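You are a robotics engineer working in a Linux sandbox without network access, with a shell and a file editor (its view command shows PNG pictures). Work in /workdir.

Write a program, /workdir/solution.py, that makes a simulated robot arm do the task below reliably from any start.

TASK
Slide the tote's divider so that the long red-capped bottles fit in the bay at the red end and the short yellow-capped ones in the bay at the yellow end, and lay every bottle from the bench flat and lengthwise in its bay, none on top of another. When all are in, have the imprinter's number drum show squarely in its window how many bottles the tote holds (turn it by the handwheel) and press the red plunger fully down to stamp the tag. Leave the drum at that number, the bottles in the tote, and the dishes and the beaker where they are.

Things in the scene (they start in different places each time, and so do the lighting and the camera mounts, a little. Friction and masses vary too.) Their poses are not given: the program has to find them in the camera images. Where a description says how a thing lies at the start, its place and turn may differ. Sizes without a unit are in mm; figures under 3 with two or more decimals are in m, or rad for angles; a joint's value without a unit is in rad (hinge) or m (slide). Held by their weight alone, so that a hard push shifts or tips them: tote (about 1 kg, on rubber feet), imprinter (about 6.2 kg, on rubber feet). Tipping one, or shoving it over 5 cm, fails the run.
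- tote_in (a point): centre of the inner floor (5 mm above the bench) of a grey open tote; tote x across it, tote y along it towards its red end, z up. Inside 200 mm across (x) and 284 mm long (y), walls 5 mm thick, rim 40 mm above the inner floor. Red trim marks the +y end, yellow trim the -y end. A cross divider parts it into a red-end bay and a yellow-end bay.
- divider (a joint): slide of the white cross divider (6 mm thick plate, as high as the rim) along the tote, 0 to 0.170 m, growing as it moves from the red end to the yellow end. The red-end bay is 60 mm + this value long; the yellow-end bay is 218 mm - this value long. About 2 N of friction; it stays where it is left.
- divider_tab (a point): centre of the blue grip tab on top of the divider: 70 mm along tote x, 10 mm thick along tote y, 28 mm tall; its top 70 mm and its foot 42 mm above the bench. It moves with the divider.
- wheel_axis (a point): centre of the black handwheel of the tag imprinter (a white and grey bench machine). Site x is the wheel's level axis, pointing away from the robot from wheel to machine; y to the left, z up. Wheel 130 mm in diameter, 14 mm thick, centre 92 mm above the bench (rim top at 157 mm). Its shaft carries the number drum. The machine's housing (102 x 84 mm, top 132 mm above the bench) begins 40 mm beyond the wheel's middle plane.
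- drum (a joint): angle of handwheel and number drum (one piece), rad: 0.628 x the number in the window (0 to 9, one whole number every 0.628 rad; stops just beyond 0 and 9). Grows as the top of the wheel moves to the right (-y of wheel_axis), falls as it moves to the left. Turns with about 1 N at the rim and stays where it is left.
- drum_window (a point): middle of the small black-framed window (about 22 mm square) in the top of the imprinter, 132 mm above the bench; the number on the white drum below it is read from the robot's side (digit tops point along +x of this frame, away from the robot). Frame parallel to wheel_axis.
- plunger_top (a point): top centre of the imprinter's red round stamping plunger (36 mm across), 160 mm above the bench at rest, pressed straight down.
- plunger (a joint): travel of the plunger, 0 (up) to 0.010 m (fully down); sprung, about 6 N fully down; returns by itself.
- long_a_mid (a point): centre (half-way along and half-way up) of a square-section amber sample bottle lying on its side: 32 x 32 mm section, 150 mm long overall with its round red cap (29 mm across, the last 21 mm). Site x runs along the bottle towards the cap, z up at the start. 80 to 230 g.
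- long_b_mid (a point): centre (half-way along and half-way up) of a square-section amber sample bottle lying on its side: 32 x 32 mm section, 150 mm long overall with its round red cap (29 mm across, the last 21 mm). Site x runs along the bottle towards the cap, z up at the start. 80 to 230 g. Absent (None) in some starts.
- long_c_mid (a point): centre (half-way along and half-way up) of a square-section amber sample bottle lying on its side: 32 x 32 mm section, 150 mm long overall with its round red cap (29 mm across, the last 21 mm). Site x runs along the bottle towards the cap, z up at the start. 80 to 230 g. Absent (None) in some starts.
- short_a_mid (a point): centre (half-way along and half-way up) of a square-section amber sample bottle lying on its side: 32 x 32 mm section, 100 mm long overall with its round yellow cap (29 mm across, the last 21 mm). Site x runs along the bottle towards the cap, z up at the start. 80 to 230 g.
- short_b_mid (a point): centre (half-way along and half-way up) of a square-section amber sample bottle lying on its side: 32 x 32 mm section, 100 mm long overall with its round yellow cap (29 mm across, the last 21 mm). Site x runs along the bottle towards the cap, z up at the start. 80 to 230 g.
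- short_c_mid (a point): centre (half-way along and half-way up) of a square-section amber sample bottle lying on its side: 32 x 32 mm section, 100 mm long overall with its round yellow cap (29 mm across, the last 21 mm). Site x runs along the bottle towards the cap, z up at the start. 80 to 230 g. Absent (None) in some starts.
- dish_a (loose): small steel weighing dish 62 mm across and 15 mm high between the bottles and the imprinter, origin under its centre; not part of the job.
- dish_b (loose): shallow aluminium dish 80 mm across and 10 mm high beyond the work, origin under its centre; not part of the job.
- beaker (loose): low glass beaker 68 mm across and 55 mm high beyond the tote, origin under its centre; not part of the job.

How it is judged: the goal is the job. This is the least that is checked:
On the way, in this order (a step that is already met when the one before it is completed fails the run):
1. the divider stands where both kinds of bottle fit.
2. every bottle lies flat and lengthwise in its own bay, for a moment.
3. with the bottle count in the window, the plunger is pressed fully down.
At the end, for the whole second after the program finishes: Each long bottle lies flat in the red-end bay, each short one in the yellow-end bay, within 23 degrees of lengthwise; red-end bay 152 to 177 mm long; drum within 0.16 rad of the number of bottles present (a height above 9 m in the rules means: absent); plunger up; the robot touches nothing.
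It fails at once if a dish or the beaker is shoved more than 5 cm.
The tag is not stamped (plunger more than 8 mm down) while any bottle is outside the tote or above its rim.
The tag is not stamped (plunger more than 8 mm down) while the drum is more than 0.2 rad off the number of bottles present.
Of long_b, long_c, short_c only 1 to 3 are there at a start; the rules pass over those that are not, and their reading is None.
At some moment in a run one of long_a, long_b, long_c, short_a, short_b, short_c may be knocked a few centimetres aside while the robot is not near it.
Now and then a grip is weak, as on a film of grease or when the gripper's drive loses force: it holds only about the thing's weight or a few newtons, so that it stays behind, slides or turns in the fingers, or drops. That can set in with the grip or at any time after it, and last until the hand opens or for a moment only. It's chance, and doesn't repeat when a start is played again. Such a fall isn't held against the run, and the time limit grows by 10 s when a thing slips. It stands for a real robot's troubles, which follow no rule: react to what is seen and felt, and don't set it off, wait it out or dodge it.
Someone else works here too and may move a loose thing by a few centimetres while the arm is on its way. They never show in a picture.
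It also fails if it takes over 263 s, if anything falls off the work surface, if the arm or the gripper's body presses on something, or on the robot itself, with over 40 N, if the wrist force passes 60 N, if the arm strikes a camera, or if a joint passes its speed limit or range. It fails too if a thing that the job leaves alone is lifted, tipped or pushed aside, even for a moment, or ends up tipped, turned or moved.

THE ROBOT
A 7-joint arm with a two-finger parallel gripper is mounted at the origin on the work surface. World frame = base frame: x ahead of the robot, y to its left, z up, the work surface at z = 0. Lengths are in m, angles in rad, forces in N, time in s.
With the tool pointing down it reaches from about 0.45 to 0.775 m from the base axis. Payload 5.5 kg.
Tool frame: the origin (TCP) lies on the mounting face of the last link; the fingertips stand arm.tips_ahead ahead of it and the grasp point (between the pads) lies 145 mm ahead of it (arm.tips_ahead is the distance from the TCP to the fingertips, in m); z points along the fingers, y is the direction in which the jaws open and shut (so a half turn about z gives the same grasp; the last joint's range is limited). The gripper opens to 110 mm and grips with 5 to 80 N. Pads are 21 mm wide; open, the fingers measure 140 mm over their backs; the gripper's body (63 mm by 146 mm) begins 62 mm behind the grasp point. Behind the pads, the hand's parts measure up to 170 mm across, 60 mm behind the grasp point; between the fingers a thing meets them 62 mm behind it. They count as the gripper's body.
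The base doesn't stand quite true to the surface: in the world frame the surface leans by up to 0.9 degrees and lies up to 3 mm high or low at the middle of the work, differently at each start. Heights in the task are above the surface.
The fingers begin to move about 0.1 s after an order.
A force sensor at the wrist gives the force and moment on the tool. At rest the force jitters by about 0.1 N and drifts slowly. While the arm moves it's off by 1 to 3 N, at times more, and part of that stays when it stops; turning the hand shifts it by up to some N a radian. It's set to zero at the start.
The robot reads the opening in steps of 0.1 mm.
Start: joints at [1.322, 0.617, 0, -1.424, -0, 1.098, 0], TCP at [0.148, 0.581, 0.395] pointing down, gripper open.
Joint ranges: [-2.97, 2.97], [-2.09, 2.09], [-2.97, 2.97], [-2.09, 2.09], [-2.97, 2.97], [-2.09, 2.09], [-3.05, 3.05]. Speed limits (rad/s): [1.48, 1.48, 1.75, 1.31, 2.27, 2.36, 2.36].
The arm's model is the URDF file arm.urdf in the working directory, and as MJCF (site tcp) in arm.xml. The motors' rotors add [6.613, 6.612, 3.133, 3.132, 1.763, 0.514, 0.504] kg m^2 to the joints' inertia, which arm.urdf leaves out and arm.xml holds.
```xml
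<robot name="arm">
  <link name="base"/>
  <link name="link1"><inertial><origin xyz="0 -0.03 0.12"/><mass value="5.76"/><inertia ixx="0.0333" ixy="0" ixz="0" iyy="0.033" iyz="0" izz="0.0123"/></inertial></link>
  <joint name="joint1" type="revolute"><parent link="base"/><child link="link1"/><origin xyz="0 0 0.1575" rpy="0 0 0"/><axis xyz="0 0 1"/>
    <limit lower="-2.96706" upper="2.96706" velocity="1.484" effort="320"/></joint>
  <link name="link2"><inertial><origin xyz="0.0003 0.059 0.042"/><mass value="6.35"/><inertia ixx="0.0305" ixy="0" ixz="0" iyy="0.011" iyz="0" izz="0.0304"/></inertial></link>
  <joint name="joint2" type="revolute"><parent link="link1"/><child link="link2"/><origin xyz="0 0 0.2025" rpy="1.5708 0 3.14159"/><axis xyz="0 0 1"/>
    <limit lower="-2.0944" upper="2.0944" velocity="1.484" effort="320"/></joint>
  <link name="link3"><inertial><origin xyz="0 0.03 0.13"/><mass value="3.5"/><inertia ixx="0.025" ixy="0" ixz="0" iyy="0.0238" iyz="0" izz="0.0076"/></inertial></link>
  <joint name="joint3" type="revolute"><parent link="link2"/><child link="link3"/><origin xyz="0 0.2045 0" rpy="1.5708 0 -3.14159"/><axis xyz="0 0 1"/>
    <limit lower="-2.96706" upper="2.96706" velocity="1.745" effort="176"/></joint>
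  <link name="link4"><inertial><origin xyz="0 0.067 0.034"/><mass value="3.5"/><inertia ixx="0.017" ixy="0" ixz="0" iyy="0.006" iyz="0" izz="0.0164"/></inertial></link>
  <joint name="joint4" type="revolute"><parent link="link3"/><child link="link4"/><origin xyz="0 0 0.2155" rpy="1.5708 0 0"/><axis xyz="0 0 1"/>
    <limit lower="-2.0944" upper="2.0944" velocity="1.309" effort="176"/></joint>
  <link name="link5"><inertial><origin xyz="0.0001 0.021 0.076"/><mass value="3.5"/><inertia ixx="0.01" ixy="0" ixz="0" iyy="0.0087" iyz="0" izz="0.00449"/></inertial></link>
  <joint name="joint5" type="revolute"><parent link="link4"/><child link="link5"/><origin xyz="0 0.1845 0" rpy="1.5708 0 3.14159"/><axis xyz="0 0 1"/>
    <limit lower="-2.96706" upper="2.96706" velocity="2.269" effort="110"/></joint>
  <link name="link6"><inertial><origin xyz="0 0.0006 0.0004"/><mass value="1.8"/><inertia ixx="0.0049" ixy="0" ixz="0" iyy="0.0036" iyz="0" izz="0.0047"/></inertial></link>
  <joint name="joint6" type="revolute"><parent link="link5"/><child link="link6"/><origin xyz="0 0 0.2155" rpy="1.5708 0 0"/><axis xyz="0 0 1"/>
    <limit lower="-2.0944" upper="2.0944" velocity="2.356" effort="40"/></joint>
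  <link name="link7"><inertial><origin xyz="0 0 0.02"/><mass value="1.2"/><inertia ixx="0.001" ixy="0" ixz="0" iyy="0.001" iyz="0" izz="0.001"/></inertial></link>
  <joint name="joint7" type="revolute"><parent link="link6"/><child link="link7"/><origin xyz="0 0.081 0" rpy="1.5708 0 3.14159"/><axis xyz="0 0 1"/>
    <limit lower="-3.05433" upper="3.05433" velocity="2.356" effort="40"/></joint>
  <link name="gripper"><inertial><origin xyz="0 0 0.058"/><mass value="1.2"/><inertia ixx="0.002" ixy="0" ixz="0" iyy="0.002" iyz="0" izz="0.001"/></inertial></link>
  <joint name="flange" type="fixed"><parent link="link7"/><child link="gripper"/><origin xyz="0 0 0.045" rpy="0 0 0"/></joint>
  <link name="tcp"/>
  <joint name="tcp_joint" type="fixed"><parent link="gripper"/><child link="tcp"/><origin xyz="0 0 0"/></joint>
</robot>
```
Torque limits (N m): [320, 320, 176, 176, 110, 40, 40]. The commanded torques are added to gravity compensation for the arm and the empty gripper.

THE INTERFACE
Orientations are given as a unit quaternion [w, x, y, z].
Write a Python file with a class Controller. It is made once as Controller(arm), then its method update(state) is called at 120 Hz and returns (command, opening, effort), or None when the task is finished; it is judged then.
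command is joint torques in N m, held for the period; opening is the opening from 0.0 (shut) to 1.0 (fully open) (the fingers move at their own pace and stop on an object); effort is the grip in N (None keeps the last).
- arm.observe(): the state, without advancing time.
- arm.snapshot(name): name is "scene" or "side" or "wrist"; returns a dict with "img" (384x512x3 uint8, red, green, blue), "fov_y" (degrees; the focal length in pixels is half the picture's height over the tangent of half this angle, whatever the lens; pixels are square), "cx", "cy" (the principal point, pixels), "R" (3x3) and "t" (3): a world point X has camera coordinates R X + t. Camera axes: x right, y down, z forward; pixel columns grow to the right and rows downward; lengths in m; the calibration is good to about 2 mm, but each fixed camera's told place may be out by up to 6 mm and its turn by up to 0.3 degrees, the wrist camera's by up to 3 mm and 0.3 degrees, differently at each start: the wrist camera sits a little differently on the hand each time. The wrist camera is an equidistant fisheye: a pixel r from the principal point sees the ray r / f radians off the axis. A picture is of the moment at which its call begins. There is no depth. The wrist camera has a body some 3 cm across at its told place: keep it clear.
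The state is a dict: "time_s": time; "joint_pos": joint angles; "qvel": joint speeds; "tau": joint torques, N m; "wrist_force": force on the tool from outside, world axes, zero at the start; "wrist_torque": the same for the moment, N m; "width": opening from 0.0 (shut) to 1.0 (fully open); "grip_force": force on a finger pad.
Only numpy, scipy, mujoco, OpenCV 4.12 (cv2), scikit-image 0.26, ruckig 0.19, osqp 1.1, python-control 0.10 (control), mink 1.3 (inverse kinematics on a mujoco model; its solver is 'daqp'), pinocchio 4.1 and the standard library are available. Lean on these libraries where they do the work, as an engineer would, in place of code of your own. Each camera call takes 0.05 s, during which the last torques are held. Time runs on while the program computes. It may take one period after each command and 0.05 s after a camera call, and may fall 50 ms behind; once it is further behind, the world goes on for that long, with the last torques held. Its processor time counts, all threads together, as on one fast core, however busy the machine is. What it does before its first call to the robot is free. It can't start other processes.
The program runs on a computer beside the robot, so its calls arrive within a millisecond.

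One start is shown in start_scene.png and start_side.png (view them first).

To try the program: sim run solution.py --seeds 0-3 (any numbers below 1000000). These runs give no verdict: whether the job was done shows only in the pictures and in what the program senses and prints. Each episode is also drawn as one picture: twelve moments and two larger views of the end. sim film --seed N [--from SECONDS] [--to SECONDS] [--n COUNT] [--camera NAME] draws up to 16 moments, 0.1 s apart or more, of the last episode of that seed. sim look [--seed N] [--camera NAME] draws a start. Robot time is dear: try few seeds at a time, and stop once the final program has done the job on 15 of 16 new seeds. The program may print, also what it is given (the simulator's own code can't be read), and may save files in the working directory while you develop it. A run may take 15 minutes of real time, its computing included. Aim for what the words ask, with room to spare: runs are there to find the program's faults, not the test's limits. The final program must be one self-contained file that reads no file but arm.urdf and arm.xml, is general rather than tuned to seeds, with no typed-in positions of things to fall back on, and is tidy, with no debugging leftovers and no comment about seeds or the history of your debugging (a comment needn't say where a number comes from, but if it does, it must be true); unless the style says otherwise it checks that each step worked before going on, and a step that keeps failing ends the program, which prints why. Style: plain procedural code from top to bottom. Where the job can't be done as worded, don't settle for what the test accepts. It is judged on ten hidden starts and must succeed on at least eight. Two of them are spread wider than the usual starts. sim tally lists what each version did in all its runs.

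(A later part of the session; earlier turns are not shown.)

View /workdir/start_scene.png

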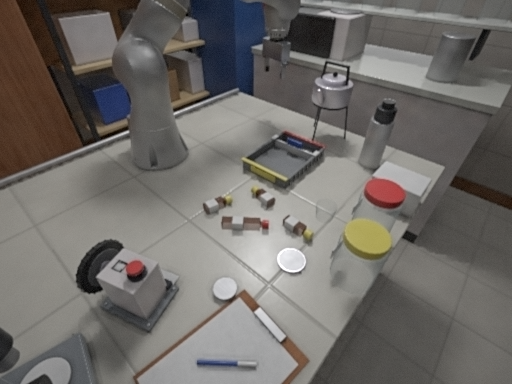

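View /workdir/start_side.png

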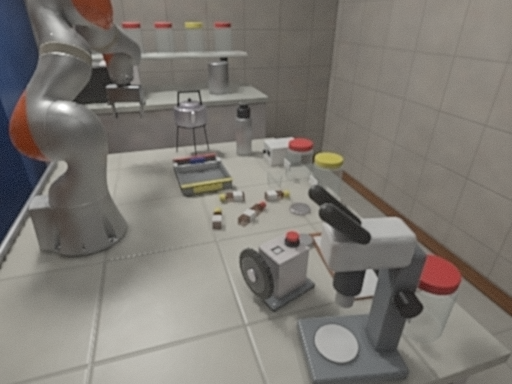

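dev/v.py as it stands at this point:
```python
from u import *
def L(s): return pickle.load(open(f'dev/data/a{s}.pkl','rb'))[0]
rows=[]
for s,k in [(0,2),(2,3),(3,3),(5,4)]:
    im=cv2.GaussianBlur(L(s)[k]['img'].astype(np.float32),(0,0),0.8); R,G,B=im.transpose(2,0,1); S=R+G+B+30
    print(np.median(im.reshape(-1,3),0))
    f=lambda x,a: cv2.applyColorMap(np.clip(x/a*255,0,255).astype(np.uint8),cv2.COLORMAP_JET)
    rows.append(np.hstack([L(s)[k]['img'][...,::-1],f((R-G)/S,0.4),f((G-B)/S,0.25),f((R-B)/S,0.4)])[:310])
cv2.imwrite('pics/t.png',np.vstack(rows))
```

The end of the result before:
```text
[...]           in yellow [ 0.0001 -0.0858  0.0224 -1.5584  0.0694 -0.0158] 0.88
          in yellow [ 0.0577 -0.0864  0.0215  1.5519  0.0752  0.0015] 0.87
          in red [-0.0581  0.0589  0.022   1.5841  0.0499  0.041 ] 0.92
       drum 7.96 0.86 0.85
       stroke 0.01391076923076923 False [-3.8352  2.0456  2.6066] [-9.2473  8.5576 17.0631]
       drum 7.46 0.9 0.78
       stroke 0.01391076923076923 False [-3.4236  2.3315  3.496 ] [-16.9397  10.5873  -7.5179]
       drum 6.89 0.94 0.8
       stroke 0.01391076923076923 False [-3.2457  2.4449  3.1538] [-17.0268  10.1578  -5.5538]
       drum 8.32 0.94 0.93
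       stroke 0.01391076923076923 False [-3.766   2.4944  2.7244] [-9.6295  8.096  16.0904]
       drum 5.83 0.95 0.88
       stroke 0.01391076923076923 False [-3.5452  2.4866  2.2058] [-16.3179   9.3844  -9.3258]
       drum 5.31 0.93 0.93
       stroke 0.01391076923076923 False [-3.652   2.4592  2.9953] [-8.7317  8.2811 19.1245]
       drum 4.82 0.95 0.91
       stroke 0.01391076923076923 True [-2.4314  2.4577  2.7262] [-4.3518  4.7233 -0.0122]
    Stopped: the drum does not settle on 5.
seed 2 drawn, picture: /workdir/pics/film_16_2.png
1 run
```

```bash
cd /workdir; cat > dev/lib.py <<'E'
import pickle,time,sys
exec(open('dev/core.py').read())
np.set_printoptions(precision=4,suppress=True,linewidth=190)
def load(key):
    R=pickle.load(open(f'dev/data/r_{key}.pkl','rb')); vs=[]
    cal=R['views'][-1][4]
    for t,shot,hand,op,c in R['views']:
        v=make_view(shot,hand,op,c); aim(v,cal); v.img=shot['img']; v.time=t; v.hand=hand; v.op=op; vs.append(v)
    return vs,np.array(R['log'])
def draw(v,things=(),k=1):
    im=cv2.resize(v.img*(0.75+0.25*v.clear[...,None]),None,fx=k,fy=k,interpolation=cv2.INTER_CUBIC).clip(0,255).astype(np.uint8)
    for m,p in things:
        for _,c in m.solids:
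            for u in project(v,outline(v,to_bench(p,c),0.002)[0]):
                u=np.round((u+.5)*k-.5).astype(int)
                if 0<=u[0]<512*k and 0<=u[1]<384*k: im[u[1],u[0]]=(0,255,0)
    cv2.putText(im,'%.1f'%v.time,(5,20),0,0.6,(255,255,0),2)
    return im
def sheet(ims,n,f='pics/t.png'):
    ims=list(ims); ims+=[ims[0]*0]*(-len(ims)%n)
    cv2.imwrite(f,np.vstack([np.hstack(ims[i:i+n]) for i in range(0,len(ims),n)])[...,::-1])
def near(vs,t): return min(vs,key=lambda v:abs(v.time-t))
E
cat > dev/v.py <<'E'
from lib import *
vs,log=load(437867)
print([round(v.time,1) for v in vs])
sheet([draw(v) for v in vs[4:9]]+[draw(near(vs,t)) for t in (25.6,32,48,61,95,37,36)],4)
imp=pose_of(0.3506,-0.3799,0,5.5942); ims=[]
for v in vs[-7:]:
    p=fit([v],IMPRINTER,imp,ON_BENCH)[0]; print(p)
    X,Y=np.meshgrid(np.linspace(0.016,-0.016,256),np.linspace(0.016,-0.016,256),indexing='ij')
    px=project(v,to_bench(p,np.stack([X+0.068,Y,0*X+0.130],-1))).astype(np.float32)
    im=cv2.remap(v.img,px,None,cv2.INTER_CUBIC); im[::16,::16]=(0,255,0); ims.append(im)
sheet(ims,4,'pics/t2.png')
i=np.where(np.diff(log[:,0])>0.1)[0]
for j in i: print(round(log[j,0],1),round(log[j+1,0]-log[j,0],2),(log[j+1,8:15]-log[j+1,1:8]))
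for a,b in [(106,109.5)]:
    m=(log[:,0]>a)&(log[:,0]<b); print(log[m][::8][:,[0,15,16,17,18,19,20,21,22]])
E
python dev/v.py
```

View /workdir/pics/t.png

View /workdir/pics/t2.png

```text
[1.6, 2.5, 3.5, 4.4, 6.7, 7.5, 9.2, 12.7, 14.4, 19.7, 20.1, 21.0, 22.0, 23.5, 25.6, 32.6, 37.1, 38.1, 39.7, 41.2, 42.1, 43.7, 48.0, 52.4, 53.3, 54.8, 60.8, 65.2, 66.2, 67.6, 72.8, 77.2, 78.1, 80.3, 82.8, 83.7, 84.7, 86.2, 88.7, 95.4, 99.9, 100.8, 101.8, 103.3, 106.2, 110.5, 115.0, 119.4, 123.7, 128.1, 132.4]
[ 0.3511 -0.379  -0.      5.5796  0.      0.    ]
[ 0.3512 -0.379  -0.      5.5792  0.      0.    ]
[ 0.3521 -0.3796 -0.      5.5805  0.      0.    ]
[ 0.3527 -0.3799 -0.      5.5793  0.      0.    ]
[ 0.3529 -0.3798 -0.      5.5768  0.      0.    ]
[ 0.3535 -0.3799 -0.      5.5757  0.      0.    ]
[ 0.3536 -0.3798 -0.      5.5737  0.      0.    ]
4.4 0.19 [-0.002  -0.0002  0.0009  0.0003 -0.0001 -0.0003  0.    ]
14.4 0.28 [-0.0002 -0.0002 -0.0002 -0.0014  0.     -0.0015 -0.009 ]
23.5 0.5 [ 0.0178 -0.0036 -0.0046 -0.0015 -0.0003 -0.0027  0.0004]
25.6 0.11 [-0.0002  0.0004 -0.     -0.     -0.     -0.0007 -0.0025]
38.1 0.38 [-0.0088 -0.0048  0.0029 -0.0046  0.0017  0.0007 -0.0162]
42.1 0.4 [-0.008  -0.0045  0.0035 -0.0046 -0.0002  0.     -0.0182]
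53.3 0.4 [-0.009  -0.0053  0.0022 -0.0041  0.0011  0.001  -0.0175]
66.2 0.42 [-0.0089 -0.0054  0.0012 -0.0043  0.0002  0.     -0.0202]
78.1 0.38 [-0.0066 -0.0035  0.0012 -0.0049 -0.0002  0.0005 -0.0162]
86.2 0.6 [ 0.0217 -0.0043 -0.0086  0.0017 -0.0029 -0.0012 -0.0007]
103.3 0.62 [ 0.0209 -0.0035 -0.0064 -0.0053 -0.0019  0.0003 -0.0007]
[[106.0083   0.3757  -0.3598   0.0679  -0.037   -0.0052   0.0059   0.11     0.    ]
 [106.075    0.0594   0.2963   0.1061  -0.0055   0.0105  -0.0129   0.11     0.    ]
 [106.1417  -0.0731   0.0856  -0.1067  -0.0076   0.0243  -0.0047   0.11     0.    ]
 [106.2583  -0.0691  -1.1252   0.3586  -0.1265   0.0028  -0.0025   0.11     0.    ]
 [106.325    1.563   -2.7644   0.0767  -0.1761  -0.0641   0.0006   0.11     0.    ]
 [106.3917   0.6829  -1.6409   0.8527  -0.1495  -0.0513   0.012    0.0985   0.    ]
 [106.4583   0.9137  -2.1919   0.5862  -0.1022   0.0181   0.0046   0.0746   0.    ]
 [106.525   -1.534    0.8063   0.7112   0.0178   0.0624   0.0022   0.0484   0.    ]
 [106.5917  -1.682    1.7307   0.8297   0.0344   0.0883   0.0171   0.0376   0.    ]
 [106.6583  -2.0218   2.5446  -0.2479   0.0756   0.1266   0.0106   0.0348   0.    ]
 [106.725   -0.8272   1.1306   0.264    0.0007   0.0976   0.0093   0.0342   0.    ]
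 [106.7917  -0.1751  -0.6498   0.236   -0.1071   0.0616  -0.0021   0.034    0.    ]
 [106.8583  -0.2578   0.0595  -0.1384  -0.0831   0.0811   0.0069   0.034    0.    ]
 [106.925   -0.0245  -0.1433  -0.1729  -0.0756   0.0704   0.0017   0.034    0.    ]
 [106.9917   0.1017   0.3465   0.0918  -0.0667   0.0543   0.0067   0.034    0.    ]
 [107.0583  -0.4968  -0.1543   0.8092  -0.1017   0.0661   0.0002   0.034    0.    ]
 [107.125    0.2844  -0.7156   0.8934  -0.0875   0.0658  -0.0001   0.034    0.    ]
 [107.1917   0.424    0.2242   0.85    -0.0718   0.0624   0.0051   0.034    0.    ]
 [107.2583   0.7069   0.1677   0.5828  -0.0985   0.0457   0.0081   0.034    0.    ]
 [107.325   -0.6669   0.4776   1.1804  -0.0714   0.0515   0.0011   0.034    0.    ]
 [107.3917  -0.5056   0.0228   0.1518  -0.0942   0.0657   0.0002   0.034    0.    ]
 [107.4583  -0.7981   0.2362   0.5709  -0.0864   0.0619  -0.0045   0.034    0.    ]
 [107.525   -0.1585  -0.4027  -0.6151  -0.0709   0.0531   0.0068   0.034    0.    ]
 [107.5917  -0.948   -0.0777   0.133   -0.0747   0.0699  -0.0057   0.034    0.    ]
 [107.6583  -0.4075  -0.1047  -1.0925  -0.0839   0.0719   0.001    0.034    0.    ]
 [107.725    0.0622   0.2562  -1.2937  -0.0826   0.0972  -0.0034   0.034    0.    ]
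 [107.7917   0.0426   0.0258  -0.9139  -0.0729   0.0801   0.0043   0.034    0.    ]
 [107.8583  -0.1628   0.1184  -1.1668  -0.0609   0.0823   0.0054   0.034    0.    ]
 [107.925   -0.4064  -0.0042  -0.4735  -0.0903   0.0942   0.007    0.034    0.    ]
 [107.9917  -0.308    0.2473  -0.1797  -0.068    0.0686   0.0031   0.034    0.    ]
 [108.0583  -0.7852   0.1535  -0.087   -0.066    0.0925   0.0005   0.034    0.    ]
 [108.125   -0.0875  -0.0679   0.0891  -0.0921   0.067    0.0044   0.025    0.    ]
 [108.1917  -0.0352   0.4013  -2.9261  -0.1391   0.0513  -0.1455   0.0139  14.9964]
 [108.2583  -4.232    2.1771   3.0727   0.4774   0.843   -0.0587   0.0139  14.9961]
 [108.325   -6.0948   1.042    3.4689   0.4206   0.9909  -0.062    0.0139  14.9961]
 [108.3917  -6.7491   1.1009   4.9771   0.5085   1.1537  -0.0792   0.0139  14.9981]
 [108.4583  -6.6982   2.0214   5.4549   0.5798   1.329   -0.1094   0.0139  14.9998]
 [108.525   -7.7165   3.3264   8.9723   0.6971   1.4059  -0.1739   0.0139  15.0013]
 [108.5917  -6.9577   3.6512  10.7358   0.7652   1.5689  -0.2601   0.0139  15.0022]
 [108.6583  -7.3855   5.7284  12.8973   0.9081   1.6861  -0.3701   0.0139  15.0039]
 [108.725   -7.2985   6.6673  15.0887   0.9854   1.7542  -0.4618   0.0139  15.0048]
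 [108.7917  -7.9052   8.8893  16.4075   1.1318   1.9944  -0.5776   0.0139  15.008 ]
 [108.8583  -7.5955   8.9156  15.3714   1.2912   2.029   -0.6172   0.0139  15.0139]
 [108.925   -9.3024   8.5869  17.083    1.3761   2.2532  -0.6604   0.0139  15.015 ]
 [108.9917 -10.1447   8.8083  17.6449   1.3591   2.448   -0.6922   0.0139  15.0166]
 [109.0583   0.9947  -0.4076  -0.3169   0.2525  -0.2565   0.0081   0.0187   0.    ]
 [109.125    0.0189   0.0725  -0.0512   0.2595  -0.2352   0.0036   0.0301   0.    ]
 [109.1917  -0.2739   0.0359   0.0702   0.2581  -0.21     0.0115   0.033    0.    ]
 [109.2583   0.2454  -0.2307  -0.4135   0.2686  -0.224    0.0045   0.0338   0.    ]
 [109.325   -0.7691  -0.9388  -2.3235   0.238   -0.1872   0.0006   0.0339   0.    ]
 [109.3917  -0.7899  -0.6019  -3.7159   0.2406  -0.2165   0.0037   0.034    0.    ]
 [109.4583  -1.3625  -1.3752  -1.9262   0.2417  -0.2241   0.0037   0.034    0.    ]]
```

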